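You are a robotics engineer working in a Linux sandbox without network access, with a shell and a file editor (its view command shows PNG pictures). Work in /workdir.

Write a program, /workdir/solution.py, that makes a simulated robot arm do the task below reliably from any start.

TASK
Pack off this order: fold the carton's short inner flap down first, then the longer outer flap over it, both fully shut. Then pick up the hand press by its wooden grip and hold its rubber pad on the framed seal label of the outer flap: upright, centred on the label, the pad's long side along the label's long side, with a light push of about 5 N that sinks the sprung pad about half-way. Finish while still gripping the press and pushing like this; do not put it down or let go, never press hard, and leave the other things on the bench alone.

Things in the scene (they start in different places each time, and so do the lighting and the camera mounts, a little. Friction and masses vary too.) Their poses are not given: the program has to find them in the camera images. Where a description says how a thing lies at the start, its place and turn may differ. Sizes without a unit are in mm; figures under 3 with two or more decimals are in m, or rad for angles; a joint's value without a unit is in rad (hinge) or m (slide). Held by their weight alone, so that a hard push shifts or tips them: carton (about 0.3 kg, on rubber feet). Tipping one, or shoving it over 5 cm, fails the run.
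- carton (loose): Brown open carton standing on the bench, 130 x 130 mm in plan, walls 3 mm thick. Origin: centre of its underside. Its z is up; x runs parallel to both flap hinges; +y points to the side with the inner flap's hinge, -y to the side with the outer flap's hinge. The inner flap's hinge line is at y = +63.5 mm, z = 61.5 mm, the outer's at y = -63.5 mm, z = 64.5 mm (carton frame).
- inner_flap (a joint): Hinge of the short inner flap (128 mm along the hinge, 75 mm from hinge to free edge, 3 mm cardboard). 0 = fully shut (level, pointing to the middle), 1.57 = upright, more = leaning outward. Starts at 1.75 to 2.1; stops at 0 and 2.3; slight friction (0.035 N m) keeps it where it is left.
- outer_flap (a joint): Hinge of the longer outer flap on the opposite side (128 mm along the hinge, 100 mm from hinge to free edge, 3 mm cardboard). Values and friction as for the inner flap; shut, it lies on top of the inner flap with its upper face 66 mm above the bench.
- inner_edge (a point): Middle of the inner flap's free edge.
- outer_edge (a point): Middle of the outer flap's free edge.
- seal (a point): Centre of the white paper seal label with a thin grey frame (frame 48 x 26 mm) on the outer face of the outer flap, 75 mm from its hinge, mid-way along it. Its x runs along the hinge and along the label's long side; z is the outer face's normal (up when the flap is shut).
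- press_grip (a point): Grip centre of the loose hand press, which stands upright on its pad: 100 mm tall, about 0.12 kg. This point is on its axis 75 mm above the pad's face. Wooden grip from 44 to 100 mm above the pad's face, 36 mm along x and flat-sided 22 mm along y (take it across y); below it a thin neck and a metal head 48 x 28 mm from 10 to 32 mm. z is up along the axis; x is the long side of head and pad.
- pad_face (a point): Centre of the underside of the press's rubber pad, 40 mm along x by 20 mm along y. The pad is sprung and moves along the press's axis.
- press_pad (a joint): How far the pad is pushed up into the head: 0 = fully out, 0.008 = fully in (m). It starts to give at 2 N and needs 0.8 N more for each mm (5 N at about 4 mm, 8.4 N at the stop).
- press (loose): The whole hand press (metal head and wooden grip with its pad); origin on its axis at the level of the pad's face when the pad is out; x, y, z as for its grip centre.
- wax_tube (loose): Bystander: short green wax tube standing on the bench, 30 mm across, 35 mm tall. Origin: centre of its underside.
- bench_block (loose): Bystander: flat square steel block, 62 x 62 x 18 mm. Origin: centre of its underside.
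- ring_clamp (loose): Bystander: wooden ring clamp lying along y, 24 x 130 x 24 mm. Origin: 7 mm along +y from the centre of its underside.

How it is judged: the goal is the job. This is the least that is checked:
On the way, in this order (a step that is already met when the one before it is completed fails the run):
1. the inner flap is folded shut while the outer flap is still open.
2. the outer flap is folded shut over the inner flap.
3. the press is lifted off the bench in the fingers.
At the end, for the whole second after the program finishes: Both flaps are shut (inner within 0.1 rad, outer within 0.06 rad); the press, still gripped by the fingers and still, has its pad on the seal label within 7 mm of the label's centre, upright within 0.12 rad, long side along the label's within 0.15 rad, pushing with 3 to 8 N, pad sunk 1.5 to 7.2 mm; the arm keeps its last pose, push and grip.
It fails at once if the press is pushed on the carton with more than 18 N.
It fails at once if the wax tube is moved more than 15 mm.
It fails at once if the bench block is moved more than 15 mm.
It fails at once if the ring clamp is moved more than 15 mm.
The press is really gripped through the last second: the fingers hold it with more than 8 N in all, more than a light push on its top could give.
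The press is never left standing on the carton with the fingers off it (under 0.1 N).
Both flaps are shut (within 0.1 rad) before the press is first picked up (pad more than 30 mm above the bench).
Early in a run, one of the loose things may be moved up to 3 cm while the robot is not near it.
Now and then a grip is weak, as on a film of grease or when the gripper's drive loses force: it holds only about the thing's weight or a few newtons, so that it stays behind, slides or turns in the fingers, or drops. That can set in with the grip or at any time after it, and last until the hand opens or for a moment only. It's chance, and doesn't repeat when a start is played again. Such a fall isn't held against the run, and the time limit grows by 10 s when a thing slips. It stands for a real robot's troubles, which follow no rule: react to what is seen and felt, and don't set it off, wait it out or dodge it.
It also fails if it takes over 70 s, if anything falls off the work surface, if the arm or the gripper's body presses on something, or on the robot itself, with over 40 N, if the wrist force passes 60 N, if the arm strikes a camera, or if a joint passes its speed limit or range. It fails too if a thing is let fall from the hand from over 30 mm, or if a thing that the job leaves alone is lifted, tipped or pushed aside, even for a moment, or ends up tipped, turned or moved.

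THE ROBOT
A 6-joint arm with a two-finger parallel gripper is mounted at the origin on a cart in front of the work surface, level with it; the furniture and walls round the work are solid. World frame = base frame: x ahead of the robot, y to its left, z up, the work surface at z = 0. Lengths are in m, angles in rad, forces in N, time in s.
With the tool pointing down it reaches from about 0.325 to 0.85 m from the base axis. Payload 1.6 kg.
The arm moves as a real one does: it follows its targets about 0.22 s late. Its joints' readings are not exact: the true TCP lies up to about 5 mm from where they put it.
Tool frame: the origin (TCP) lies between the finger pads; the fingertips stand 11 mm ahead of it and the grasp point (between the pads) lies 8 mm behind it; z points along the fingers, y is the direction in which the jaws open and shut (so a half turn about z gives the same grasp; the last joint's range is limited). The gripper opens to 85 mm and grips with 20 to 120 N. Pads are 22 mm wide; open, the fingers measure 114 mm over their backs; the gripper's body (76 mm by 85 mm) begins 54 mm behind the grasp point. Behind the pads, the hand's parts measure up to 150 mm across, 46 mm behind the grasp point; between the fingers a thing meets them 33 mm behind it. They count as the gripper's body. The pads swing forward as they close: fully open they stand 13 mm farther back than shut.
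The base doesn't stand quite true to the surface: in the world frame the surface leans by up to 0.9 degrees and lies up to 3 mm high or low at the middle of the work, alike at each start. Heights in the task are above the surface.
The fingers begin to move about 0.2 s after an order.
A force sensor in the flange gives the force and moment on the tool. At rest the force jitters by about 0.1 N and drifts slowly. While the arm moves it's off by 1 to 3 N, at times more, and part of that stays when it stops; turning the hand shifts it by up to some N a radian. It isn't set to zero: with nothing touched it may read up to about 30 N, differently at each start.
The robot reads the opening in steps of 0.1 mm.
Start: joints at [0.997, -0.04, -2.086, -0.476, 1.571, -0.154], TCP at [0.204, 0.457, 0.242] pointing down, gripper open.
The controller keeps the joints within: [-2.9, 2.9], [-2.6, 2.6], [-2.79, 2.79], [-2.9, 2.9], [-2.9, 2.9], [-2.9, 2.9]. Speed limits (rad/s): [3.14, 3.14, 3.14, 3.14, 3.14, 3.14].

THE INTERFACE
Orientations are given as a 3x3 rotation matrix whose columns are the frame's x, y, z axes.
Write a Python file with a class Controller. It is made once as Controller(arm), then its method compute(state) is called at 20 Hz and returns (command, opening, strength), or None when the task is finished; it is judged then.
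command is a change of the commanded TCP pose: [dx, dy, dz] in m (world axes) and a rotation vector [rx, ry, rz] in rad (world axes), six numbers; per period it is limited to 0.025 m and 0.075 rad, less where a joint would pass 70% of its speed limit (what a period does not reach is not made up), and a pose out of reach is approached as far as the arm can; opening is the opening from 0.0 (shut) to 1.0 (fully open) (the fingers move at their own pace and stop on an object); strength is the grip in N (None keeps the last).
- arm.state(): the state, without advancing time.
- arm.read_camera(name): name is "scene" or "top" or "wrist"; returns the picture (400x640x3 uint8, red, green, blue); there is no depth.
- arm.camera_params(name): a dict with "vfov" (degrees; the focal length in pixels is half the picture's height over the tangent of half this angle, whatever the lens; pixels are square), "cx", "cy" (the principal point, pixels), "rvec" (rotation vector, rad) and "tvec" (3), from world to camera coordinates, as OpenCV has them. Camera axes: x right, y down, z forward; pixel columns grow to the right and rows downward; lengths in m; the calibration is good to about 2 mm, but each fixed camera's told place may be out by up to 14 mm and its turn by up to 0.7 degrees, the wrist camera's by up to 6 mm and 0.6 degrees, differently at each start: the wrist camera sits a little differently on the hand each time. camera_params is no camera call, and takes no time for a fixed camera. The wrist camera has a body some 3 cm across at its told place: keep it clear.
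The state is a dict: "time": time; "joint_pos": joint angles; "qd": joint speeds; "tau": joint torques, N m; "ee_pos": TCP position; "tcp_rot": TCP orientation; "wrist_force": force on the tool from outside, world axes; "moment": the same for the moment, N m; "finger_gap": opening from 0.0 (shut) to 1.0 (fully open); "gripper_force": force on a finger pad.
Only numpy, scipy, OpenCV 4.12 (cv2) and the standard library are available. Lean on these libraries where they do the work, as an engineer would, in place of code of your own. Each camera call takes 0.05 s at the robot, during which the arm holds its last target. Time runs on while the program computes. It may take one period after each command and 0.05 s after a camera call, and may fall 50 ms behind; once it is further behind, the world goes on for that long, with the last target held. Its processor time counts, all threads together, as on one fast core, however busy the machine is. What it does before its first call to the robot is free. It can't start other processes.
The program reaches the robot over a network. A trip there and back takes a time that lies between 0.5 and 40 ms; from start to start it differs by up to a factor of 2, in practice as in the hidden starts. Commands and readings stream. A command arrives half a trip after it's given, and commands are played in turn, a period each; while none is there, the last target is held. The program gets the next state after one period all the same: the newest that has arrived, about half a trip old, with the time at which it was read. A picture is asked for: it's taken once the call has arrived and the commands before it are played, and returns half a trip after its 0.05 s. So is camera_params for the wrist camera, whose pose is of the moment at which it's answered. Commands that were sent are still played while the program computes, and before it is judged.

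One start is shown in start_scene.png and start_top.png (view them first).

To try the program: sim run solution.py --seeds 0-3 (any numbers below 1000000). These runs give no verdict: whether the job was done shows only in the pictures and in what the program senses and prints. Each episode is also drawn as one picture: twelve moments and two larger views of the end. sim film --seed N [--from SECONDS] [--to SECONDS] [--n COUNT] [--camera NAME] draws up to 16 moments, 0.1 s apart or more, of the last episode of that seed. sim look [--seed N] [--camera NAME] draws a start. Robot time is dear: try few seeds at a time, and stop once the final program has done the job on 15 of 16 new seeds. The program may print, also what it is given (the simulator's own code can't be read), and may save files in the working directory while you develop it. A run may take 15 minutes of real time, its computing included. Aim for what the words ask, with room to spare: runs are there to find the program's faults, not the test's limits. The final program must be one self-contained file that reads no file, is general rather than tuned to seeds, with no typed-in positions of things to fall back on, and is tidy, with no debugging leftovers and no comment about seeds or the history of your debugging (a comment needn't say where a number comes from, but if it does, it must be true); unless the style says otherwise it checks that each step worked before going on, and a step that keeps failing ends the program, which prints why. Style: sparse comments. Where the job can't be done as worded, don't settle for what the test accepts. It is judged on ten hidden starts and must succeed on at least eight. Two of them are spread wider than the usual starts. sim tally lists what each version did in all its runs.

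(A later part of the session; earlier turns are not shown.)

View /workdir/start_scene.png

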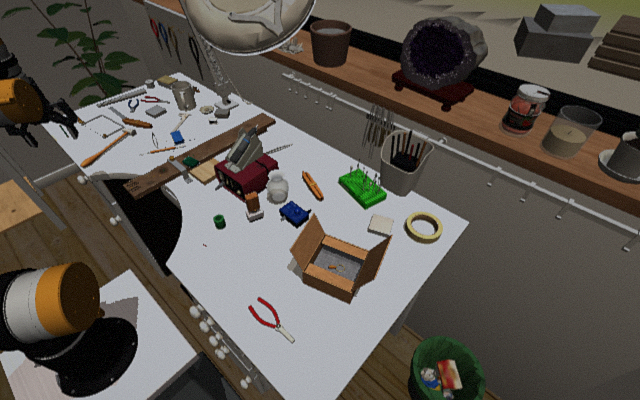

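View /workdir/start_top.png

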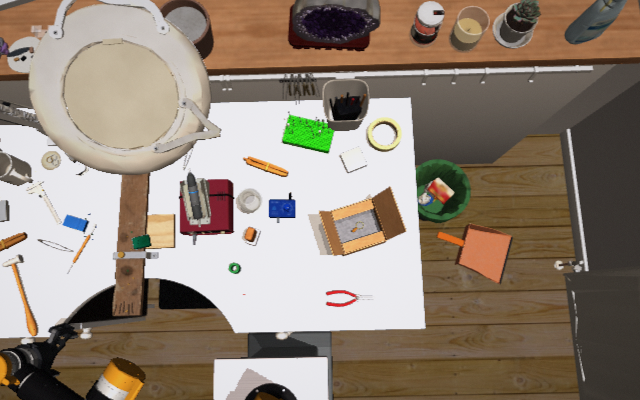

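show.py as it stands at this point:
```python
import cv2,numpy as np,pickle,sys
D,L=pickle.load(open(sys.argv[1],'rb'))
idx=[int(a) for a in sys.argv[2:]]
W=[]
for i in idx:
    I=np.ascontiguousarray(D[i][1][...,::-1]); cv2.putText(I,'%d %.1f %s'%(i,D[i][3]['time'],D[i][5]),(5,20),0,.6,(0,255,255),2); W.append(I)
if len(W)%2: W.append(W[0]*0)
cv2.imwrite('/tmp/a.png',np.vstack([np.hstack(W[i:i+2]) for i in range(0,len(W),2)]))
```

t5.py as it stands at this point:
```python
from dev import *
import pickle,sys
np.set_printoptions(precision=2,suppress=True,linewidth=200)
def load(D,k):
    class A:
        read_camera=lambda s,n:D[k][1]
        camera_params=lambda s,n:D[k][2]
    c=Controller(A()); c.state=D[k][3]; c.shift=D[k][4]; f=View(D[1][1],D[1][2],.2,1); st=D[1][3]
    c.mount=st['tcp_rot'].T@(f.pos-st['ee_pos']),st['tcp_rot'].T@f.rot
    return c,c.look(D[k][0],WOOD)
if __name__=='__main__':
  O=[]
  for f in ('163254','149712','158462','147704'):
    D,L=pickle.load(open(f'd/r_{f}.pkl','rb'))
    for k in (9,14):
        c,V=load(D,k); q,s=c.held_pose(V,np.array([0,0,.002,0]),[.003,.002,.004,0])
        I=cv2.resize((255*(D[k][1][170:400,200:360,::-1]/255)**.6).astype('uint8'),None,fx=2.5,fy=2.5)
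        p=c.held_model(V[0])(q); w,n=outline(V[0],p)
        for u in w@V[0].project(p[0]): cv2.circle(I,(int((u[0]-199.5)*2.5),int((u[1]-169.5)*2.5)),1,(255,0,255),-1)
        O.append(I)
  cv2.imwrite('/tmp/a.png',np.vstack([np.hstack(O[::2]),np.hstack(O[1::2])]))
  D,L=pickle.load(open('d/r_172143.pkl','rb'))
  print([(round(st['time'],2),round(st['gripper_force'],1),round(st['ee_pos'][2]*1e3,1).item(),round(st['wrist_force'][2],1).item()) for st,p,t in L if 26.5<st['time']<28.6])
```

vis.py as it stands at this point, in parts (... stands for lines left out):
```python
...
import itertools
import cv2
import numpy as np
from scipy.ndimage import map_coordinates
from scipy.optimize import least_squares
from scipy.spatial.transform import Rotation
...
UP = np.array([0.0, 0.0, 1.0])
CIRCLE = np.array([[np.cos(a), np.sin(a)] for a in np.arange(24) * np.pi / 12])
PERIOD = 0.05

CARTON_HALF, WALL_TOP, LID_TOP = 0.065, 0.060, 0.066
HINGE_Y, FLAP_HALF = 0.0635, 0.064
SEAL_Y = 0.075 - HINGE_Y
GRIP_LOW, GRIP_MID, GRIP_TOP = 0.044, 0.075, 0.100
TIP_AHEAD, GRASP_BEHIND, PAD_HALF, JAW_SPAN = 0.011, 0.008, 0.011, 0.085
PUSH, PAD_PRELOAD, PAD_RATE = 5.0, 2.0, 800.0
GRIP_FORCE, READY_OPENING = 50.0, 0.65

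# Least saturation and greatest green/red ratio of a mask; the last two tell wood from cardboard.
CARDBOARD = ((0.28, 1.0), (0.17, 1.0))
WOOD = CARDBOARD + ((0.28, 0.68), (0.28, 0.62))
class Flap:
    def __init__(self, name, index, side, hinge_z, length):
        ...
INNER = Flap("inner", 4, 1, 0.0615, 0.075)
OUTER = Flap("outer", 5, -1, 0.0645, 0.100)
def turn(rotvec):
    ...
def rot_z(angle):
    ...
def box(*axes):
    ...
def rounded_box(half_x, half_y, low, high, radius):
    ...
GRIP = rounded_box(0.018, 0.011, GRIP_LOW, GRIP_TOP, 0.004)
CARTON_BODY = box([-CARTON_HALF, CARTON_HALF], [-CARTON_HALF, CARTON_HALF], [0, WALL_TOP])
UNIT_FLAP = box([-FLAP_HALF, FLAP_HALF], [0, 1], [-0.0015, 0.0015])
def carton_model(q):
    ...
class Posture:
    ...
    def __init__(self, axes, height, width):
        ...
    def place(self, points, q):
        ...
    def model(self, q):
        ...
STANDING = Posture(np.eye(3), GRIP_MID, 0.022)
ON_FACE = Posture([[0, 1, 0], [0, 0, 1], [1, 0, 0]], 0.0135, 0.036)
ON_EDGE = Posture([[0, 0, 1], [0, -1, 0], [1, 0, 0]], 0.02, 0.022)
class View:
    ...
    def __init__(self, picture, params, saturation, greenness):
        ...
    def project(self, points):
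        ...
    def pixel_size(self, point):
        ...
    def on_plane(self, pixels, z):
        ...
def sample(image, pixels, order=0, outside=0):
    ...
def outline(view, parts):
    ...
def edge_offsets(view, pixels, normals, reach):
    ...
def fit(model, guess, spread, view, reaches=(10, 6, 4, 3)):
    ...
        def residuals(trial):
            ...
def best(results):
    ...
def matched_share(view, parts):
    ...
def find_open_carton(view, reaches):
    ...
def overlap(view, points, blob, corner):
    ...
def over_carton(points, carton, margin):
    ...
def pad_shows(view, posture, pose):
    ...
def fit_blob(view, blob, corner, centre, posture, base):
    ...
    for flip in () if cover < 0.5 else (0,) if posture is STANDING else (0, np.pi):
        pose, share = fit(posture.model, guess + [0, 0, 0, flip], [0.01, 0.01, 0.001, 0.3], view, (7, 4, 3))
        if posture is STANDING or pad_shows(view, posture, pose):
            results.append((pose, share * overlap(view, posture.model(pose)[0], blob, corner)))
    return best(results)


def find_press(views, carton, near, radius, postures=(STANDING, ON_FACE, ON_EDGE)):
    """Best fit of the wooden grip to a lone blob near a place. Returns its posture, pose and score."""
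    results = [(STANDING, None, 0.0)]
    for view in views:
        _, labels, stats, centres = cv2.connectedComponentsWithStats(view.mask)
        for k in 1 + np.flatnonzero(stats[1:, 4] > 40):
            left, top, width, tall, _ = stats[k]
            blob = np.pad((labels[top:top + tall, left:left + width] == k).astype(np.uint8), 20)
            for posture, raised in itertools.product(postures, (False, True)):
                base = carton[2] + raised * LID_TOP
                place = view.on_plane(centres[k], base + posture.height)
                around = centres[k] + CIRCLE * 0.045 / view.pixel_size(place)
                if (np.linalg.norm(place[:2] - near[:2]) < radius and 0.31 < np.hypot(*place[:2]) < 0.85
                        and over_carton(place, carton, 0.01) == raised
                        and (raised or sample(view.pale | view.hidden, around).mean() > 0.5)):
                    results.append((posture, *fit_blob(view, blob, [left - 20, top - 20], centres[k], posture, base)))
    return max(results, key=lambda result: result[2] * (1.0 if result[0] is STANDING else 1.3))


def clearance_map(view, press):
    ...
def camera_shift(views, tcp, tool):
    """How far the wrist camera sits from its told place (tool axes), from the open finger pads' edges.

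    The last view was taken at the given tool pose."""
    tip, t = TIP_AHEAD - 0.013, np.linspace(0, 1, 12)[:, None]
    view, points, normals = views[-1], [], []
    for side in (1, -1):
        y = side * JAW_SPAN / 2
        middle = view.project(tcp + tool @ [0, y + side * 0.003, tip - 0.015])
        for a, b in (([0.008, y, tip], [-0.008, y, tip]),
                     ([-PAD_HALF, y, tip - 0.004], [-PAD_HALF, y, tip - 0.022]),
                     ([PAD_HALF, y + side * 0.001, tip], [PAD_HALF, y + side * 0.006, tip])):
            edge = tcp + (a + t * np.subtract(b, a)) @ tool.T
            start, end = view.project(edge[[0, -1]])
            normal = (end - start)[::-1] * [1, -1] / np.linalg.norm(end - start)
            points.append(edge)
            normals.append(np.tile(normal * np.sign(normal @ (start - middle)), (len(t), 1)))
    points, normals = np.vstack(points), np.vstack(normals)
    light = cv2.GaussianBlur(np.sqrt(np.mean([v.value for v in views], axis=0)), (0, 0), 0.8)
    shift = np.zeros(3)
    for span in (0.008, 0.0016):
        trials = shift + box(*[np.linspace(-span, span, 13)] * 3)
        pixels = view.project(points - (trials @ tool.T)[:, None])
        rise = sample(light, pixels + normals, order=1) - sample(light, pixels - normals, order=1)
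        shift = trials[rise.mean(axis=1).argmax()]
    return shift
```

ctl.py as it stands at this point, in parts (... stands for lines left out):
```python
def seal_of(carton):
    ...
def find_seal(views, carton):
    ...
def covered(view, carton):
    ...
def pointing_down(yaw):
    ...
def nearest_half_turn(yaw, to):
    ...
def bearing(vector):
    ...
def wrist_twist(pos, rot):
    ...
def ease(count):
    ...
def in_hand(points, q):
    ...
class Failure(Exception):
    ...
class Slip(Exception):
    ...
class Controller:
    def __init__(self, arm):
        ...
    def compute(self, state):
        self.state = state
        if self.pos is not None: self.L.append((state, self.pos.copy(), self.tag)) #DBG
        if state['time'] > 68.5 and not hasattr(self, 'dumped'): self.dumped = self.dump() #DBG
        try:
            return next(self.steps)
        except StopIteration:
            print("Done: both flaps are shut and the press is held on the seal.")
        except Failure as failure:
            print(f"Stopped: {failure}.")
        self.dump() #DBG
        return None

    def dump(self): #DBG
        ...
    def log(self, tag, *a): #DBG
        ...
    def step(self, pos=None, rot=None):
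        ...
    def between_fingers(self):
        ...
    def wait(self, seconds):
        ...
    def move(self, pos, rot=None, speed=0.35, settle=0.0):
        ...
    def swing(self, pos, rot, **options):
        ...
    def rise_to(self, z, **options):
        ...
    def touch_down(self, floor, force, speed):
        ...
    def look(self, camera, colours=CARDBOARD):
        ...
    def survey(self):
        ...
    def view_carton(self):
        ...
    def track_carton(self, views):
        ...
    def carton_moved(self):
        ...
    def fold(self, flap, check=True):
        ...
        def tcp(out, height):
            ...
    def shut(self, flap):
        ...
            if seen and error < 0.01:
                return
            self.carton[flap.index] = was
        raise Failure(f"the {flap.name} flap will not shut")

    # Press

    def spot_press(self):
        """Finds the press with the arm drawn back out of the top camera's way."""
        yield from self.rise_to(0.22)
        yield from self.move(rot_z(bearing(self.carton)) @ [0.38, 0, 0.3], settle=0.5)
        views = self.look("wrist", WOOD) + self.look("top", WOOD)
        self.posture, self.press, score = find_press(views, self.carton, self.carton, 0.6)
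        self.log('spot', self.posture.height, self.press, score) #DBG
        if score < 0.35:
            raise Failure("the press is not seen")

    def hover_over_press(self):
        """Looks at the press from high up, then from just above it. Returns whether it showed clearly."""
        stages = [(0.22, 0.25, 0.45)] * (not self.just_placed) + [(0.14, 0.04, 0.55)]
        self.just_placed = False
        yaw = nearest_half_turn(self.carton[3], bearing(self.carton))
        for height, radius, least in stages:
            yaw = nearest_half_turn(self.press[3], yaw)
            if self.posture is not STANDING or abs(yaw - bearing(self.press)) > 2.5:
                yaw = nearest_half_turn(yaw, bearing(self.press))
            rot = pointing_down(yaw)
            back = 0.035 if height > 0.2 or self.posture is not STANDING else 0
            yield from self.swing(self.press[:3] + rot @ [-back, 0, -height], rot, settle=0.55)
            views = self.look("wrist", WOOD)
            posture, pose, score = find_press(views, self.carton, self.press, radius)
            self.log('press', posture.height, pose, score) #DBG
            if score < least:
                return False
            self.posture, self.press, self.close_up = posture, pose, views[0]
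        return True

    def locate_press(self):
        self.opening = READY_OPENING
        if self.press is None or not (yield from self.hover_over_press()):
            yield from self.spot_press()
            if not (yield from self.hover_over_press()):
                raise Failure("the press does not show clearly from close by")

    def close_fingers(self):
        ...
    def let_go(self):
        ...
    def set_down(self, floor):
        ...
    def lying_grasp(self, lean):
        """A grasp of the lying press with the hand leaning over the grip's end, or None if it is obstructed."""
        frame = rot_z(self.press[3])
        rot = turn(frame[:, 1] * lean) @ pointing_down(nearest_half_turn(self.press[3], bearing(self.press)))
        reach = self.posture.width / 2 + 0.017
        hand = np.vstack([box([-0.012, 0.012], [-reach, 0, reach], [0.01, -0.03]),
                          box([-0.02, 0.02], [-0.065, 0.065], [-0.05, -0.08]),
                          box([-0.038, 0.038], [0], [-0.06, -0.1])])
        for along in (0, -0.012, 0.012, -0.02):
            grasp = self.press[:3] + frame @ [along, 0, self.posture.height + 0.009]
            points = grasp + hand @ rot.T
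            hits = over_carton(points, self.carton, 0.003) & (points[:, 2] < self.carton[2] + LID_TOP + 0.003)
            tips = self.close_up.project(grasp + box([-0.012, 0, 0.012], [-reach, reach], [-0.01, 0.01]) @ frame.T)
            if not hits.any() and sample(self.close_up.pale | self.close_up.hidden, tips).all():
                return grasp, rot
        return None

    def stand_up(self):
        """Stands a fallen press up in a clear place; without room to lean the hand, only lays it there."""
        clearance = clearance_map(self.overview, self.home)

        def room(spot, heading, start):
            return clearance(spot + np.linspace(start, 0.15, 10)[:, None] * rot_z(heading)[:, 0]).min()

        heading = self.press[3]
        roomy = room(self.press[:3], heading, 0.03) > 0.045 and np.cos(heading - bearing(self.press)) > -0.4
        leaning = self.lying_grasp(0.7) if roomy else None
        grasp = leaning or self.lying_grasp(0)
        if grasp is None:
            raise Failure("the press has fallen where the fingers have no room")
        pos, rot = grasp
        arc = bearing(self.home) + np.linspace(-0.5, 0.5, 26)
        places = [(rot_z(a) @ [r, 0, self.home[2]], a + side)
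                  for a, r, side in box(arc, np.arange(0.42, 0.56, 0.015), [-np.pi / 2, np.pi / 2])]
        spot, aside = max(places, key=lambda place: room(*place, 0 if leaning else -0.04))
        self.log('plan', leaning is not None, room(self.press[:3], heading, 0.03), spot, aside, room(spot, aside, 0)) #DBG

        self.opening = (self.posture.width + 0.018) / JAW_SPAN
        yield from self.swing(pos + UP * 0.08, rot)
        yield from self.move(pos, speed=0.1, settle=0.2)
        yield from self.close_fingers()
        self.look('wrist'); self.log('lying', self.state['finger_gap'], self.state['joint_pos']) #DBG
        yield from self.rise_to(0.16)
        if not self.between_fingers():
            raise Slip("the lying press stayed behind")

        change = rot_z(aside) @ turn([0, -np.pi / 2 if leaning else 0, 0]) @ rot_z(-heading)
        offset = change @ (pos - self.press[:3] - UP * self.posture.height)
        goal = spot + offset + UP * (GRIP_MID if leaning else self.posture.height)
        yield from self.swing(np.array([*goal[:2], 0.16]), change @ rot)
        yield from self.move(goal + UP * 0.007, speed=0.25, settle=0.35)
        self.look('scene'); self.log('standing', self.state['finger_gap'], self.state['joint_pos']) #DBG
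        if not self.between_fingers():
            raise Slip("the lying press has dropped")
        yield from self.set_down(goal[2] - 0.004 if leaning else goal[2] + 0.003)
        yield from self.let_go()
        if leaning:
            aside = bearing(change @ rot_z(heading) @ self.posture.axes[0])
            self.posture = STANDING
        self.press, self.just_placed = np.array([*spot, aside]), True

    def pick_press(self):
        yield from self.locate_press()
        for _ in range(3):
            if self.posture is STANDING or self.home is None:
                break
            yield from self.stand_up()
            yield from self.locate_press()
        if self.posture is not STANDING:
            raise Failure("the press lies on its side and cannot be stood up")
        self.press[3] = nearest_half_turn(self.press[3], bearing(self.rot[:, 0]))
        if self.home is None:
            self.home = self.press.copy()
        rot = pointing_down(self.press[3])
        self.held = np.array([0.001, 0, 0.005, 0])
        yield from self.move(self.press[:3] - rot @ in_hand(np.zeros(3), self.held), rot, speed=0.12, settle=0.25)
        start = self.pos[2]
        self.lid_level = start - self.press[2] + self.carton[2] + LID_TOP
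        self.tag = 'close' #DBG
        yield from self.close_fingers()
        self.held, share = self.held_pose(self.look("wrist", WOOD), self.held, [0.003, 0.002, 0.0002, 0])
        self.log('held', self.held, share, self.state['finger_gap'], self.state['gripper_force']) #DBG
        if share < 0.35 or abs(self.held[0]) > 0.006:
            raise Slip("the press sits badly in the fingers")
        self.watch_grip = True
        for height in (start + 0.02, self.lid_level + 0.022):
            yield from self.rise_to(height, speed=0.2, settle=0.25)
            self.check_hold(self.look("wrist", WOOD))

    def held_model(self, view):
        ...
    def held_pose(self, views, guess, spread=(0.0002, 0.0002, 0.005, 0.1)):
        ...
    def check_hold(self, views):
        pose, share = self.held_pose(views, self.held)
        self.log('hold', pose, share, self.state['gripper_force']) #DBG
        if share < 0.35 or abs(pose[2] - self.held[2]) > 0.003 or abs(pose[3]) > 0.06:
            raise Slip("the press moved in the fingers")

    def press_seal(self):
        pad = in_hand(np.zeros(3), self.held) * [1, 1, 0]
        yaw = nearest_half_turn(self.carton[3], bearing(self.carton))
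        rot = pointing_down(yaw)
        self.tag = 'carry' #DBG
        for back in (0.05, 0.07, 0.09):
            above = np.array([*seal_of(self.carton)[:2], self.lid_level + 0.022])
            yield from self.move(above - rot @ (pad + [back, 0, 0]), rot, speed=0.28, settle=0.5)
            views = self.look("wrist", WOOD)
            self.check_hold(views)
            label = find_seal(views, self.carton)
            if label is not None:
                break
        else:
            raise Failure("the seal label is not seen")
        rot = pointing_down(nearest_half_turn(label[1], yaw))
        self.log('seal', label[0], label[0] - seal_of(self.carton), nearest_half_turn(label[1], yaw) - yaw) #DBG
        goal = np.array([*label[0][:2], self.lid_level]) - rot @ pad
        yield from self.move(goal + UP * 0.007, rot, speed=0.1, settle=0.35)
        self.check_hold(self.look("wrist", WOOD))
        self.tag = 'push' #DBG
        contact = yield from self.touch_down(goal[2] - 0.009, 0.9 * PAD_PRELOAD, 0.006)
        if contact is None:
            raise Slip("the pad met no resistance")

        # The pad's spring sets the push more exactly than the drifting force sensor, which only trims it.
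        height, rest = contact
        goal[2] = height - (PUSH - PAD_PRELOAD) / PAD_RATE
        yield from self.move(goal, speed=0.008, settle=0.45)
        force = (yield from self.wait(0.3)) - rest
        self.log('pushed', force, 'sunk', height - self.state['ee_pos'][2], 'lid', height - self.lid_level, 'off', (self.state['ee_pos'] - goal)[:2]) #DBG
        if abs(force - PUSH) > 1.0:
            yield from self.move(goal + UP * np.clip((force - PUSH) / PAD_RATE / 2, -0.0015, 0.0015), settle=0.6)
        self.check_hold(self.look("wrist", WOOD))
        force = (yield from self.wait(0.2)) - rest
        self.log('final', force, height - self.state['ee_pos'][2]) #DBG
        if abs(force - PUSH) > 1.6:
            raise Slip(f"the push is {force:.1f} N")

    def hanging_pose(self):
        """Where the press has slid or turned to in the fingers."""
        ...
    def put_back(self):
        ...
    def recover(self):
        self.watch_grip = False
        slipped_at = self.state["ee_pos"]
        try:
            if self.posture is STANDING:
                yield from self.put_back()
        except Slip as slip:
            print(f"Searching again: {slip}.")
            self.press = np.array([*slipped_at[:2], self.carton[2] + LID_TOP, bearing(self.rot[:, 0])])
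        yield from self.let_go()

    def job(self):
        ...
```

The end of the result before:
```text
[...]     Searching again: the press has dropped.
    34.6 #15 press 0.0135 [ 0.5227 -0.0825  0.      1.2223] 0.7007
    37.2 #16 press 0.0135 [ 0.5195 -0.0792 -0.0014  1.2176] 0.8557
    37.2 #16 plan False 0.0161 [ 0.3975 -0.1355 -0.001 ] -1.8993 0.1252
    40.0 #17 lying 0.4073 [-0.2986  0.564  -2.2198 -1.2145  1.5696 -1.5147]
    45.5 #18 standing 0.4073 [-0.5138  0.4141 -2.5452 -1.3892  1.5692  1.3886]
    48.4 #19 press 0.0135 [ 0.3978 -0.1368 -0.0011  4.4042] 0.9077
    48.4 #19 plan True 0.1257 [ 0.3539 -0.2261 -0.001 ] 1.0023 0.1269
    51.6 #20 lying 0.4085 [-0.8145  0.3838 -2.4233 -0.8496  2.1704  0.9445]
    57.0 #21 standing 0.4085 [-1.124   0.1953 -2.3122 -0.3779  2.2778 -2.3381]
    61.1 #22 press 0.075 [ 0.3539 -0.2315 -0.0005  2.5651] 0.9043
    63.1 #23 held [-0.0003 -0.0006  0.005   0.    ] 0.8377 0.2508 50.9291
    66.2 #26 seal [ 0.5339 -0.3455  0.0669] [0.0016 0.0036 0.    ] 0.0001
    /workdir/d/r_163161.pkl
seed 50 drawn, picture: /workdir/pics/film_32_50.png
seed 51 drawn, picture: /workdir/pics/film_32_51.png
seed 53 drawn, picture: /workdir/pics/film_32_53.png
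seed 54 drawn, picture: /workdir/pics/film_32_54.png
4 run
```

```bash
cd /workdir; python3 show.py d/r_163254.pkl 14 15; cp /tmp/a.png /tmp/b.png; python3 show.py d/r_158462.pkl 21 23; python3 -c "
import cv2,numpy as np,pickle
cv2.imwrite('/tmp/a.png',np.vstack([cv2.imread('/tmp/b.png'),cv2.imread('/tmp/a.png')]))
np.set_printoptions(precision=3,suppress=True,linewidth=200)
D,L=pickle.load(open('d/r_158462.pkl','rb'))
for i in range(5,len(L)):
  s,p,t=L[i]
  if np.linalg.norm(s['wrist_force']-L[i-5][0]['wrist_force'])>11: print(s['time'],s['ee_pos'],p,s['wrist_force'],t)
"; cp d/r_163254.pkl d/drop3.pkl
```

View /tmp/a.png

```text
43.625 [ 0.343 -0.059  0.022] [ 0.343 -0.058  0.022] [-2.675  6.945 14.917] plan
46.55 [ 0.415 -0.08   0.076] [ 0.412 -0.081  0.034] [ 0.459  7.325 11.808] lying
46.6 [ 0.416 -0.081  0.068] [ 0.412 -0.081  0.03 ] [ 3.122  6.875 12.181] lying
46.65 [ 0.416 -0.081  0.059] [ 0.412 -0.081  0.028] [ 2.957  5.159 10.112] lying
47.4667 [ 0.415 -0.081  0.029] [ 0.412 -0.081  0.029] [-1.351  7.707 25.171] standing
47.5167 [ 0.415 -0.081  0.029] [ 0.412 -0.081  0.029] [-0.669  7.737 24.253] standing
47.6667 [ 0.415 -0.081  0.03 ] [ 0.412 -0.081  0.029] [5.48  3.458 9.679] standing
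47.7167 [ 0.414 -0.08   0.029] [ 0.412 -0.081  0.029] [ 2.696  3.753 -0.452] standing
47.7667 [ 0.413 -0.08   0.028] [ 0.412 -0.081  0.029] [2.505 3.447 0.458] standing
47.8167 [ 0.413 -0.08   0.028] [ 0.412 -0.081  0.029] [2.56  3.096 0.699] standing
47.8667 [ 0.412 -0.08   0.029] [ 0.412 -0.081  0.029] [2.367 2.922 0.512] standing
```

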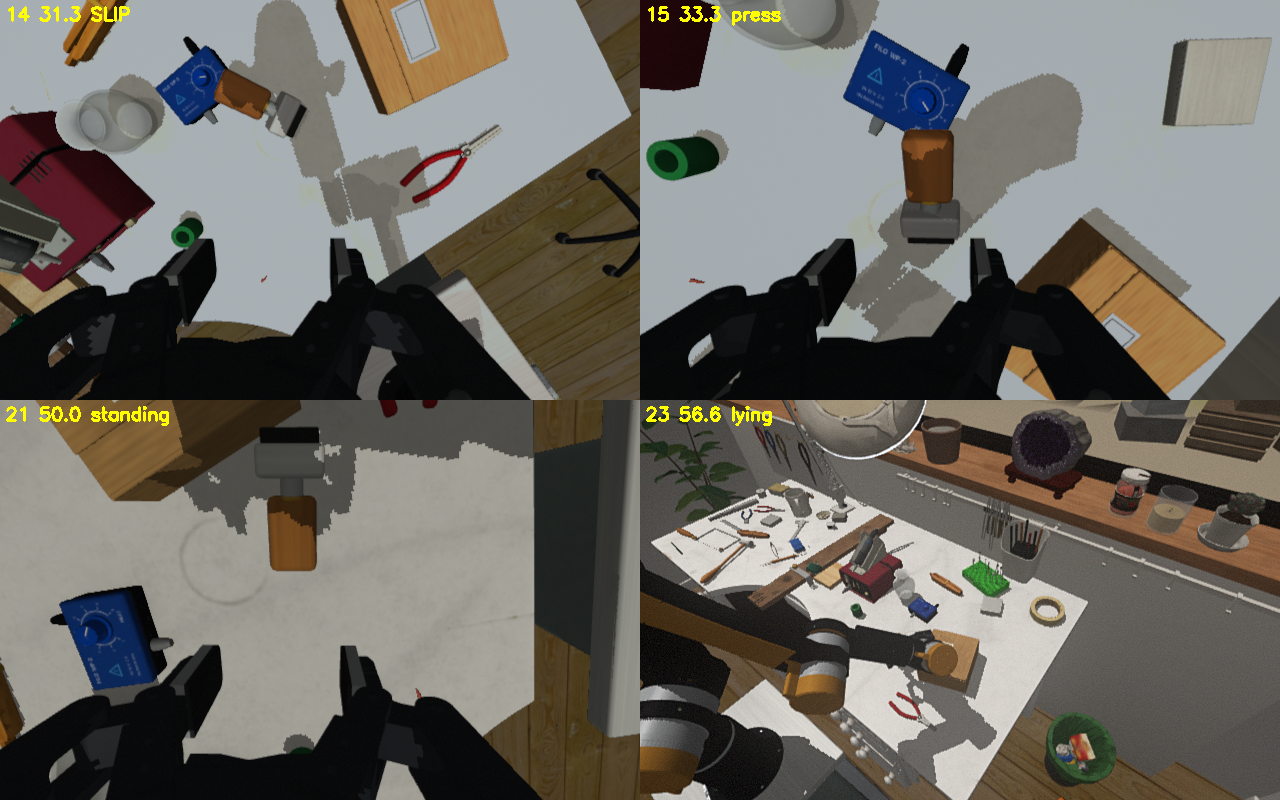

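```bash
cd /workdir; python3 - <<'E'
def rep(s,a,b):
    assert s.count(a)==1,(a,s.count(a)); return s.replace(a,b)
s=open('vis.py').read()
s=rep(s,"radius, postures=(STANDING, ON_FACE, ON_EDGE)):","radius, postures):")
s=rep(s,"TIP_AHEAD, GRASP_BEHIND, PAD_HALF, JAW_SPAN = 0.011, 0.008, 0.011, 0.085","TIP_AHEAD, TIP_SWING, GRASP_BEHIND, FINGER_HALF, JAW_SPAN = 0.011, 0.013, 0.008, 0.011, 0.085")
s=s.replace("PAD_HALF","FINGER_HALF").replace("TIP_AHEAD - 0.013","TIP_AHEAD - TIP_SWING")
open('vis.py','w').write(s)
s=open('ctl.py').read()
s=s.replace("PAD_HALF","FINGER_HALF").replace("TIP_AHEAD - 0.013","TIP_AHEAD - TIP_SWING")
s=rep(s,"np.arange(0.42, 0.56, 0.015)","np.arange(0.39, 0.56, 0.015)")
s=rep(s,"""        spot, aside = max(places, key=lambda place: room(*place, 0 if leaning else -0.04))
""","""        start = 0 if leaning else -0.07
        spot, aside = max(places, key=lambda place: min(room(*place, start), 0.08) + 0.005 * np.cos(place[1] - heading)
                          - 0.03 * np.linalg.norm(place[0] - pos))
        if room(spot, aside, start) < 0.03:
            raise Failure("there is no clear place to stand the fallen press")
""")
s=rep(s,"find_press(views, self.carton, self.carton, 0.6)","find_press(views, self.carton, self.carton, 0.6, self.postures())")
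s=rep(s,"find_press(views, self.carton, self.press, radius)","find_press(views, self.carton, self.press, radius, self.postures())")
s=rep(s,"    def spot_press(self):","""    def postures(self):
        return [STANDING] if self.home is None else [STANDING, ON_FACE, ON_EDGE]

    def spot_press(self):""")
s=rep(s,"if self.posture is STANDING or self.home is None:","if self.posture is STANDING:")
s=rep(s,'"the press does not show clearly from close by"','"the press is not seen standing or lying flat from close by"')
s=rep(s,"abs(force - PUSH) > 1.6","abs(force - PUSH) > 1.3")
s=rep(s,"abs(force - PUSH) > 1.0","abs(force - PUSH) > 0.8")
s=rep(s,"self.held[2]) > 0.003","self.held[2]) > 0.0025")
s=rep(s,"self.posture.height + 0.009]","self.posture.height + 0.01]")
s=rep(s,'''            raise Slip(f"the push is {force:.1f} N")
''','''            raise Slip(f"the push is {force:.1f} N")
        sunk = 1000 * (height - self.state["ee_pos"][2])
        print(f"Done: the press is held on the seal with {force:.1f} N, its pad sunk {sunk:.1f} mm.")
''')
s=rep(s,'''        except StopIteration:
            print("Done: both flaps are shut and the press is held on the seal.")
''','''        except StopIteration: pass #DBG
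''')
open('ctl.py','w').write(s)
E
cat > build.sh <<'E'
cat vis.py ctl.py > dev.py
grep -v '#DBG' dev.py | sed 's/return next(self.steps)/return next(self.steps, None)/' > solution.py
E
sh build.sh; awk 'length>120' solution.py; wc -l solution.py
cat > t8.py <<'E'
from t5 import *
import glob,io,contextlib
for f in sorted(glob.glob('d/r_*.pkl')):
    D,L=pickle.load(open(f,'rb'))
    if D[-1][5] not in('pushed','trimmed'): continue
    with contextlib.redirect_stdout(io.StringIO()):
        c,V=load(D,3); q,s=best(find_open_carton(v,(20,14,8,5,3)) for v in V[:2])
        s2=max(fit(carton_model,[*q[:2],0,q[3]+np.pi,1.92,1.92],[.02,.02,.002,.2,.1,.1],v,(20,14,8,5,3))[1] for v in V[:2])
        c,V=load(D,len(D)-1); q[4:]=0; c.carton=q; p=c.track_carton(V[:2])
    np.set_printoptions(precision=1)
    print(f,'flip margin %.2f %.2f'%(s,s2),'tcp-seal mm',((c.state['ee_pos']-seal_of(p))@rot_z(p[3]))[:2]*1e3,'yaw %.3f'%(bearing(c.state['tcp_rot'][:,0])-p[3]))
E
python3 t8.py; sed -n '/^class Controller/,$p' solution.py
```

```text
815 solution.py
d/r_103913.pkl flip margin 0.85 0.47 tcp-seal mm [ 3.4 -1. ] yaw -0.002
d/r_124583.pkl flip margin 0.90 0.50 tcp-seal mm [ 1.9 -0.5] yaw -0.003
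d/r_142675.pkl flip margin 0.91 0.57 tcp-seal mm [ 1.5 -0.6] yaw -0.005
d/r_147704.pkl flip margin 0.72 0.48 tcp-seal mm [0.8 0.5] yaw -0.001
d/r_149712.pkl flip margin 0.78 0.64 tcp-seal mm [ 3.8 -0.8] yaw -0.001
d/r_158462.pkl flip margin 0.96 0.50 tcp-seal mm [ 0.8 -0.5] yaw -0.003
d/r_172143.pkl flip margin 0.93 0.61 tcp-seal mm [ 1.9 -0.5] yaw -0.002
d/r_191210.pkl flip margin 0.97 0.70 tcp-seal mm [1.9 0. ] yaw -0.001
d/r_73180.pkl flip margin 0.94 0.49 tcp-seal mm [1.8 0.3] yaw 0.002
class Controller:
    def __init__(self, arm):
        self.arm = arm
        self.state = None
        self.pos = self.rot = None
        self.opening = 1.0
        self.mount, self.shift = None, np.zeros(3)
        self.carton = self.press = self.home = self.held = self.lid_level = None
        self.overview = self.close_up = None
        self.posture, self.just_placed = STANDING, False
        self.watch_grip = False
        self.steps = self.job()

    def compute(self, state):
        self.state = state
        try:
            return next(self.steps, None)
        except Failure as failure:
            print(f"Stopped: {failure}.")
        return None

    # Motion

    def step(self, pos=None, rot=None):
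        pos = self.pos if pos is None else np.array(pos, float)
        rot = self.rot if rot is None else rot
        command = np.concatenate([pos - self.pos, Rotation.from_matrix(rot @ self.rot.T).as_rotvec()])
        self.pos, self.rot = pos, rot
        yield command, self.opening, GRIP_FORCE
        if self.watch_grip and not (self.between_fingers() and self.state["gripper_force"] > 0.8 * GRIP_FORCE):
            raise Slip("the grip gave way")

    def between_fingers(self):
        return abs(self.state["finger_gap"] * JAW_SPAN - self.posture.width) < 0.004

    def wait(self, seconds):
        """Holds still and returns the mean upward force on the tool."""
        forces = []
        for _ in range(round(seconds / PERIOD)):
            yield from self.step()
            forces.append(self.state["wrist_force"][2])
        return np.mean(forces)

    def move(self, pos, rot=None, speed=0.35, settle=0.0):
        start, start_rot, rest = self.pos, self.rot, self.state["wrist_force"]
        way = np.array(pos) - start
        spin = np.zeros(3) if rot is None else Rotation.from_matrix(rot @ start_rot.T).as_rotvec()
        length = np.linalg.norm(way)
        seconds = max(1.5 * length / speed, 1.1 * np.linalg.norm(spin), 2 * np.sqrt(length))
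        for share in ease(int(seconds / PERIOD) + 1):
            yield from self.step(start + share * way, turn(share * spin) @ start_rot)
            if np.linalg.norm(self.state["wrist_force"] - rest) > 25:
                yield from self.step(self.state["ee_pos"])
                raise Failure("the hand ran into something")
        if settle:
            yield from self.wait(settle)

    def swing(self, pos, rot, **options):
        """A move that turns the hand the way round that keeps the last joint in its range."""
        if abs(wrist_twist(pos, rot) - wrist_twist(self.pos, self.rot)) > 2.4:
            middle = (self.pos + pos) / 2
            yield from self.move(middle, pointing_down(bearing(middle)))
        yield from self.move(pos, rot, **options)

    def rise_to(self, z, **options):
        yield from self.move([*self.pos[:2], max(self.pos[2], z)], **options)

    def touch_down(self, floor, force, speed):
        """Lowers the hand until the force steps up. Returns the TCP's height and the force just before."""
        trace = []
        while self.pos[2] > floor:
            yield from self.step(self.pos - UP * speed * PERIOD)
            trace.append((self.state["ee_pos"][2], self.state["wrist_force"][2]))
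            heights, forces = np.array(trace[-20:]).T
            rest = np.median(forces[:max(len(forces) - 6, 3)])
            rise = forces - rest
            if rise[-2:].min() > force or rise[-1] > 1.6 * force:
                first = min(np.flatnonzero(rise < 0.5 * force)[-1] + 1, len(rise) - 1)
                return heights[first], rest
        return None

    # Looking

    def look(self, camera, colours=CARDBOARD):
        """One picture, as a view for each colour mask."""
        picture, params = self.arm.read_camera(camera), self.arm.camera_params(camera)
        views = [View(picture, params, *colour) for colour in colours]
        if camera == "wrist":
            tcp, tool, gap = self.state["ee_pos"], self.state["tcp_rot"], self.state["finger_gap"]
            inner, tip = gap * JAW_SPAN / 2 - 0.001, TIP_AHEAD - TIP_SWING * gap ** 2
            finger = (box([-0.013, 0.013], [inner, inner + 0.017], [tip + 0.001, tip - 0.05]),
                      box([-0.02, 0.018], [inner + 0.004, 0.075], [tip - 0.036, -0.08]))
            for view in views:
                view.pos += tool @ self.shift
                for side, part in itertools.product((1, -1), finger):
                    pixels = view.project(tcp + (part * [1, side, 1]) @ tool.T)
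                    cv2.fillConvexPoly(view.hidden, cv2.convexHull(pixels.astype(np.int32)), 1)
        return views

    def survey(self):
        top, first = self.look("top"), self.look("wrist")
        self.overview = top[0]
        self.mount = self.rot.T @ (first[0].pos - self.pos), self.rot.T @ first[0].rot
        rough, share = best(find_open_carton(view, (6, 4, 3)) for view in top)
        if share < 0.35:
            raise Failure("no open carton is seen on the bench")
        _, self.press, _ = find_press(top, rough, rough, 0.6, [STANDING])
        rot = pointing_down(nearest_half_turn(rough[3], bearing(rough)))
        yield from self.move(rough[:3] + rot @ [-0.03, -0.02, -0.27], rot, speed=0.5, settle=0.9)
        self.pos, self.rot = self.state["ee_pos"], self.state["tcp_rot"]
        self.shift = camera_shift([first[0], self.look("wrist")[0]], self.pos, self.rot)
        for _ in range(3):
            self.carton, share = best(find_open_carton(view, (20, 14, 8, 5, 3)) for view in self.look("wrist"))
            if share > 0.5:
                return
            yield from self.move(self.pos + rot @ [-0.02, 0, -0.02], settle=0.6)
        raise Failure("the carton does not show clearly from close by")

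    def view_carton(self):
        """Looks at the carton with the jaws along its hinges, ready to fold, and updates its pose."""
        rot = pointing_down(nearest_half_turn(self.carton[3] + np.pi / 2, bearing(self.carton) - 0.7))
        yield from self.rise_to(0.2)
        yield from self.move(self.carton[:3] + rot @ [-0.015, -0.02, -0.27], rot, settle=0.55)
        views = self.look("wrist")
        self.carton = self.track_carton(views)
        return views

    def track_carton(self, views):
        results = []
        for dx, dy in itertools.product((0, -0.02, 0.02), repeat=2):
            guess = self.carton + [dx, dy, 0, 0, 0, 0]
            results += [fit(carton_model, guess, [0.01, 0.01, 0.001, 0.1, 0.02, 0.02], view) for view in views]
            pose, share = best(results)
            if share > 0.7:
                break
        return pose if share > 0.45 else self.carton

    def carton_moved(self):
        return np.linalg.norm((self.track_carton(self.look("wrist")) - self.carton)[:2]) > 0.01

    # Flaps

    def fold(self, flap, check=True):
        """Sweeps the shut fingers round the hinge, then feels for the flap's stop. Returns its height error."""
        frame, angle = rot_z(self.carton[3]), np.clip(self.carton[flap.index], 1.75, 2.3)
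        hinge = self.carton[:3] + frame @ [0, flap.side * HINGE_Y, flap.hinge_z]

        def tcp(out, height):
            return hinge + frame[:, 1] * flap.side * (out + FINGER_HALF) + UP * (height + TIP_AHEAD)

        radius = flap.length - 0.022
        behind = 0.018 - flap.length * np.cos(angle), min(flap.length * np.sin(angle) - 0.013, radius)
        if self.press is not None:
            away = (tcp(*behind) - self.press[:3]) * [1, 1, 0]
            if np.linalg.norm(away) < 0.07:
                hinge += frame[:, 0] * np.copysign(0.025, away @ frame[:, 0])
        yield from self.move(tcp(*behind) + UP * 0.07, settle=0.4)
        if check and self.carton_moved():
            yield from self.view_carton()
            return (yield from self.fold(flap, check=False))
        yield from self.move(tcp(*behind), speed=0.15, settle=0.1)
        yield from self.move(tcp(0, radius), speed=0.1)
        for swept in ease(30) * np.arccos(0.011 / radius):
            yield from self.step(tcp(-radius * np.sin(swept), radius * np.cos(swept)))
        yield from self.wait(0.25)
        level = tcp(0, 0.0015)[2]
        contact = yield from self.touch_down(level - 0.01, 2.0, 0.005)
        return np.inf if contact is None else contact[0] - level

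    def shut(self, flap):
        for _ in range(3):
            was = self.carton[flap.index]
            error = yield from self.fold(flap)
            self.carton[flap.index] = 0
            views = yield from self.view_carton()
            if flap is INNER:
                seen = any(covered(view, self.carton) for view in views)
            else:
                seen = find_seal(views, self.carton) is not None
            if seen and error < 0.01:
                return
            self.carton[flap.index] = was
        raise Failure(f"the {flap.name} flap will not shut")

    # Press

    def postures(self):
        return [STANDING] if self.home is None else [STANDING, ON_FACE, ON_EDGE]

    def spot_press(self):
        """Finds the press with the arm drawn back out of the top camera's way."""
        yield from self.rise_to(0.22)
        yield from self.move(rot_z(bearing(self.carton)) @ [0.38, 0, 0.3], settle=0.5)
        views = self.look("wrist", WOOD) + self.look("top", WOOD)
        self.posture, self.press, score = find_press(views, self.carton, self.carton, 0.6, self.postures())
        if score < 0.35:
            raise Failure("the press is not seen")

    def hover_over_press(self):
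        """Looks at the press from high up, then from just above it. Returns whether it showed clearly."""
        stages = [(0.22, 0.25, 0.45)] * (not self.just_placed) + [(0.14, 0.04, 0.55)]
        self.just_placed = False
        yaw = nearest_half_turn(self.carton[3], bearing(self.carton))
        for height, radius, least in stages:
            yaw = nearest_half_turn(self.press[3], yaw)
            if self.posture is not STANDING or abs(yaw - bearing(self.press)) > 2.5:
                yaw = nearest_half_turn(yaw, bearing(self.press))
            rot = pointing_down(yaw)
            back = 0.035 if height > 0.2 or self.posture is not STANDING else 0
            yield from self.swing(self.press[:3] + rot @ [-back, 0, -height], rot, settle=0.55)
            views = self.look("wrist", WOOD)
            posture, pose, score = find_press(views, self.carton, self.press, radius, self.postures())
            if score < least:
                return False
            self.posture, self.press, self.close_up = posture, pose, views[0]
        return True

    def locate_press(self):
        self.opening = READY_OPENING
        if self.press is None or not (yield from self.hover_over_press()):
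            yield from self.spot_press()
            if not (yield from self.hover_over_press()):
                raise Failure("the press is not seen standing or lying flat from close by")

    def close_fingers(self):
        self.opening = 0.0
        yield from self.wait(0.7)

    def let_go(self):
        self.opening = (self.posture.width + 0.03) / JAW_SPAN
        yield from self.wait(0.5)
        yield from self.move(self.pos - self.rot[:, 2] * 0.05 + UP * 0.03)
        yield from self.rise_to(0.15)

    def set_down(self, floor):
        contact = yield from self.touch_down(floor, 1.8, 0.012)
        if contact is not None:
            yield from self.step([*self.pos[:2], contact[0]])

    def lying_grasp(self, lean):
        """A grasp of the lying press with the hand leaning over the grip's end, or None if it is obstructed."""
        frame = rot_z(self.press[3])
        rot = turn(frame[:, 1] * lean) @ pointing_down(nearest_half_turn(self.press[3], bearing(self.press)))
        reach = self.posture.width / 2 + 0.017
        hand = np.vstack([box([-0.012, 0.012], [-reach, 0, reach], [0.01, -0.03]),
                          box([-0.02, 0.02], [-0.065, 0.065], [-0.05, -0.08]),
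                          box([-0.038, 0.038], [0], [-0.06, -0.1])])
        for along in (0, -0.012, 0.012, -0.02):
            grasp = self.press[:3] + frame @ [along, 0, self.posture.height + 0.01]
            points = grasp + hand @ rot.T
            hits = over_carton(points, self.carton, 0.003) & (points[:, 2] < self.carton[2] + LID_TOP + 0.003)
            tips = self.close_up.project(grasp + box([-0.012, 0, 0.012], [-reach, reach], [-0.01, 0.01]) @ frame.T)
            if not hits.any() and sample(self.close_up.pale | self.close_up.hidden, tips).all():
                return grasp, rot
        return None

    def stand_up(self):
        """Stands a fallen press up in a clear place; without room to lean the hand, only lays it there."""
        clearance = clearance_map(self.overview, self.home)

        def room(spot, heading, start):
            return clearance(spot + np.linspace(start, 0.15, 10)[:, None] * rot_z(heading)[:, 0]).min()

        heading = self.press[3]
        roomy = room(self.press[:3], heading, 0.03) > 0.045 and np.cos(heading - bearing(self.press)) > -0.4
        leaning = self.lying_grasp(0.7) if roomy else None
        grasp = leaning or self.lying_grasp(0)
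        if grasp is None:
            raise Failure("the press has fallen where the fingers have no room")
        pos, rot = grasp
        arc = bearing(self.home) + np.linspace(-0.5, 0.5, 26)
        places = [(rot_z(a) @ [r, 0, self.home[2]], a + side)
                  for a, r, side in box(arc, np.arange(0.39, 0.56, 0.015), [-np.pi / 2, np.pi / 2])]
        start = 0 if leaning else -0.07
        spot, aside = max(places, key=lambda place: min(room(*place, start), 0.08) + 0.005 * np.cos(place[1] - heading)
                          - 0.03 * np.linalg.norm(place[0] - pos))
        if room(spot, aside, start) < 0.03:
            raise Failure("there is no clear place to stand the fallen press")

        self.opening = (self.posture.width + 0.018) / JAW_SPAN
        yield from self.swing(pos + UP * 0.08, rot)
        yield from self.move(pos, speed=0.1, settle=0.2)
        yield from self.close_fingers()
        yield from self.rise_to(0.16)
        if not self.between_fingers():
            raise Slip("the lying press stayed behind")

        change = rot_z(aside) @ turn([0, -np.pi / 2 if leaning else 0, 0]) @ rot_z(-heading)
        offset = change @ (pos - self.press[:3] - UP * self.posture.height)
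        goal = spot + offset + UP * (GRIP_MID if leaning else self.posture.height)
        yield from self.swing(np.array([*goal[:2], 0.16]), change @ rot)
        yield from self.move(goal + UP * 0.007, speed=0.25, settle=0.35)
        if not self.between_fingers():
            raise Slip("the lying press has dropped")
        yield from self.set_down(goal[2] - 0.004 if leaning else goal[2] + 0.003)
        yield from self.let_go()
        if leaning:
            aside = bearing(change @ rot_z(heading) @ self.posture.axes[0])
            self.posture = STANDING
        self.press, self.just_placed = np.array([*spot, aside]), True

    def pick_press(self):
        yield from self.locate_press()
        for _ in range(3):
            if self.posture is STANDING:
                break
            yield from self.stand_up()
            yield from self.locate_press()
        if self.posture is not STANDING:
            raise Failure("the press lies on its side and cannot be stood up")
        self.press[3] = nearest_half_turn(self.press[3], bearing(self.rot[:, 0]))
        if self.home is None:
            self.home = self.press.copy()
        rot = pointing_down(self.press[3])
        self.held = np.array([0.001, 0, 0.005, 0])
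        yield from self.move(self.press[:3] - rot @ in_hand(np.zeros(3), self.held), rot, speed=0.12, settle=0.25)
        start = self.pos[2]
        self.lid_level = start - self.press[2] + self.carton[2] + LID_TOP
        yield from self.close_fingers()
        self.held, share = self.held_pose(self.look("wrist", WOOD), self.held, [0.003, 0.002, 0.0002, 0])
        if share < 0.35 or abs(self.held[0]) > 0.006:
            raise Slip("the press sits badly in the fingers")
        self.watch_grip = True
        for height in (start + 0.02, self.lid_level + 0.022):
            yield from self.rise_to(height, speed=0.2, settle=0.25)
            self.check_hold(self.look("wrist", WOOD))

    def held_model(self, view):
        """The grip in the hand, placed from the wrist camera's pose, as the arm may still be moving."""
        tool = view.rot @ self.mount[1].T
        tcp = view.pos - tool @ (self.mount[0] + self.shift)
        return lambda q: [tcp + in_hand(GRIP, q) @ tool.T]

    def held_pose(self, views, guess, spread=(0.0002, 0.0002, 0.005, 0.1)):
        return best(fit(self.held_model(view), guess, spread, view, (14, 6, 3)) for view in views)

    def check_hold(self, views):
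        pose, share = self.held_pose(views, self.held)
        if share < 0.35 or abs(pose[2] - self.held[2]) > 0.0025 or abs(pose[3]) > 0.06:
            raise Slip("the press moved in the fingers")

    def press_seal(self):
        pad = in_hand(np.zeros(3), self.held) * [1, 1, 0]
        yaw = nearest_half_turn(self.carton[3], bearing(self.carton))
        rot = pointing_down(yaw)
        for back in (0.05, 0.07, 0.09):
            above = np.array([*seal_of(self.carton)[:2], self.lid_level + 0.022])
            yield from self.move(above - rot @ (pad + [back, 0, 0]), rot, speed=0.28, settle=0.5)
            views = self.look("wrist", WOOD)
            self.check_hold(views)
            label = find_seal(views, self.carton)
            if label is not None:
                break
        else:
            raise Failure("the seal label is not seen")
        rot = pointing_down(nearest_half_turn(label[1], yaw))
        goal = np.array([*label[0][:2], self.lid_level]) - rot @ pad
        yield from self.move(goal + UP * 0.007, rot, speed=0.1, settle=0.35)
        self.check_hold(self.look("wrist", WOOD))
        contact = yield from self.touch_down(goal[2] - 0.009, 0.9 * PAD_PRELOAD, 0.006)
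        if contact is None:
            raise Slip("the pad met no resistance")

        # The pad's spring sets the push more exactly than the drifting force sensor, which only trims it.
        height, rest = contact
        goal[2] = height - (PUSH - PAD_PRELOAD) / PAD_RATE
        yield from self.move(goal, speed=0.008, settle=0.45)
        force = (yield from self.wait(0.3)) - rest
        if abs(force - PUSH) > 0.8:
            yield from self.move(goal + UP * np.clip((force - PUSH) / PAD_RATE / 2, -0.0015, 0.0015), settle=0.6)
        self.check_hold(self.look("wrist", WOOD))
        force = (yield from self.wait(0.2)) - rest
        if abs(force - PUSH) > 1.3:
            raise Slip(f"the push is {force:.1f} N")
        sunk = 1000 * (height - self.state["ee_pos"][2])
        print(f"Done: the press is held on the seal with {force:.1f} N, its pad sunk {sunk:.1f} mm.")

    def hanging_pose(self):
        """Where the press has slid or turned to in the fingers."""
        if not self.between_fingers():
            raise Slip("the press has dropped")
        views = self.look("wrist", WOOD)
        model = self.held_model(views[0])
        guesses = self.held + box([0], [0], np.arange(-0.012, 0.04, 0.004), np.arange(-0.6, 0.7, 0.15))
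        starts = [max(guesses, key=lambda q: matched_share(view, model(q))) for view in views[::2]]
        pose, share = best(self.held_pose(views, guess) for guess in starts + [self.held])
        return pose if share > 0.35 else self.held + [0, 0, 0.035, 0]

    def put_back(self):
        """Stands the loosely held press on the bench, never on the carton."""
        on_bench = self.press[2] < self.carton[2] + LID_TOP / 2
        spot = self.press if on_bench else self.home
        if np.linalg.norm(self.pos[:2] - spot[:2]) > 0.008:
            for _ in range(3):
                lack = self.lid_level + self.hanging_pose()[2] - self.held[2] + 0.012 - self.pos[2]
                if lack < 0.005:
                    break
                yield from self.move(self.pos + UP * lack, speed=0.05, settle=0.3)
            yield from self.move([*spot[:2], self.pos[2]], speed=0.25, settle=0.15)
        pose = self.hanging_pose()
        rot = self.rot @ turn([0, -pose[3] if abs(pose[3]) > 0.1 else 0, 0])
        level = spot[2] - (rot @ in_hand(np.zeros(3), pose))[2]
        yield from self.move([*self.pos[:2], min(self.pos[2], level + 0.008)], rot, speed=0.15, settle=0.25)
        if not self.between_fingers():
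            raise Slip("the press has dropped")
        yield from self.set_down(min(level - 0.008, spot[2] + GRIP_MID - GRASP_BEHIND))
        self.press, self.just_placed = np.array([*self.pos[:2], spot[2], bearing(rot[:, 0])]), True

    def recover(self):
        self.watch_grip = False
        slipped_at = self.state["ee_pos"]
        try:
            if self.posture is STANDING:
                yield from self.put_back()
        except Slip as slip:
            print(f"Searching again: {slip}.")
            self.press = np.array([*slipped_at[:2], self.carton[2] + LID_TOP, bearing(self.rot[:, 0])])
        yield from self.let_go()

    def job(self):
        self.pos, self.rot = self.state["ee_pos"], self.state["tcp_rot"]
        yield from self.survey()
        self.opening = 0.0
        yield from self.view_carton()
        yield from self.shut(INNER)
        yield from self.shut(OUTER)
        for _ in range(4):
            try:
                yield from self.pick_press()
                yield from self.press_seal()
                return
            except Slip as slip:
                print(f"Gripping again: {slip}.")
            yield from self.recover()
        raise Failure("the press keeps slipping")
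```

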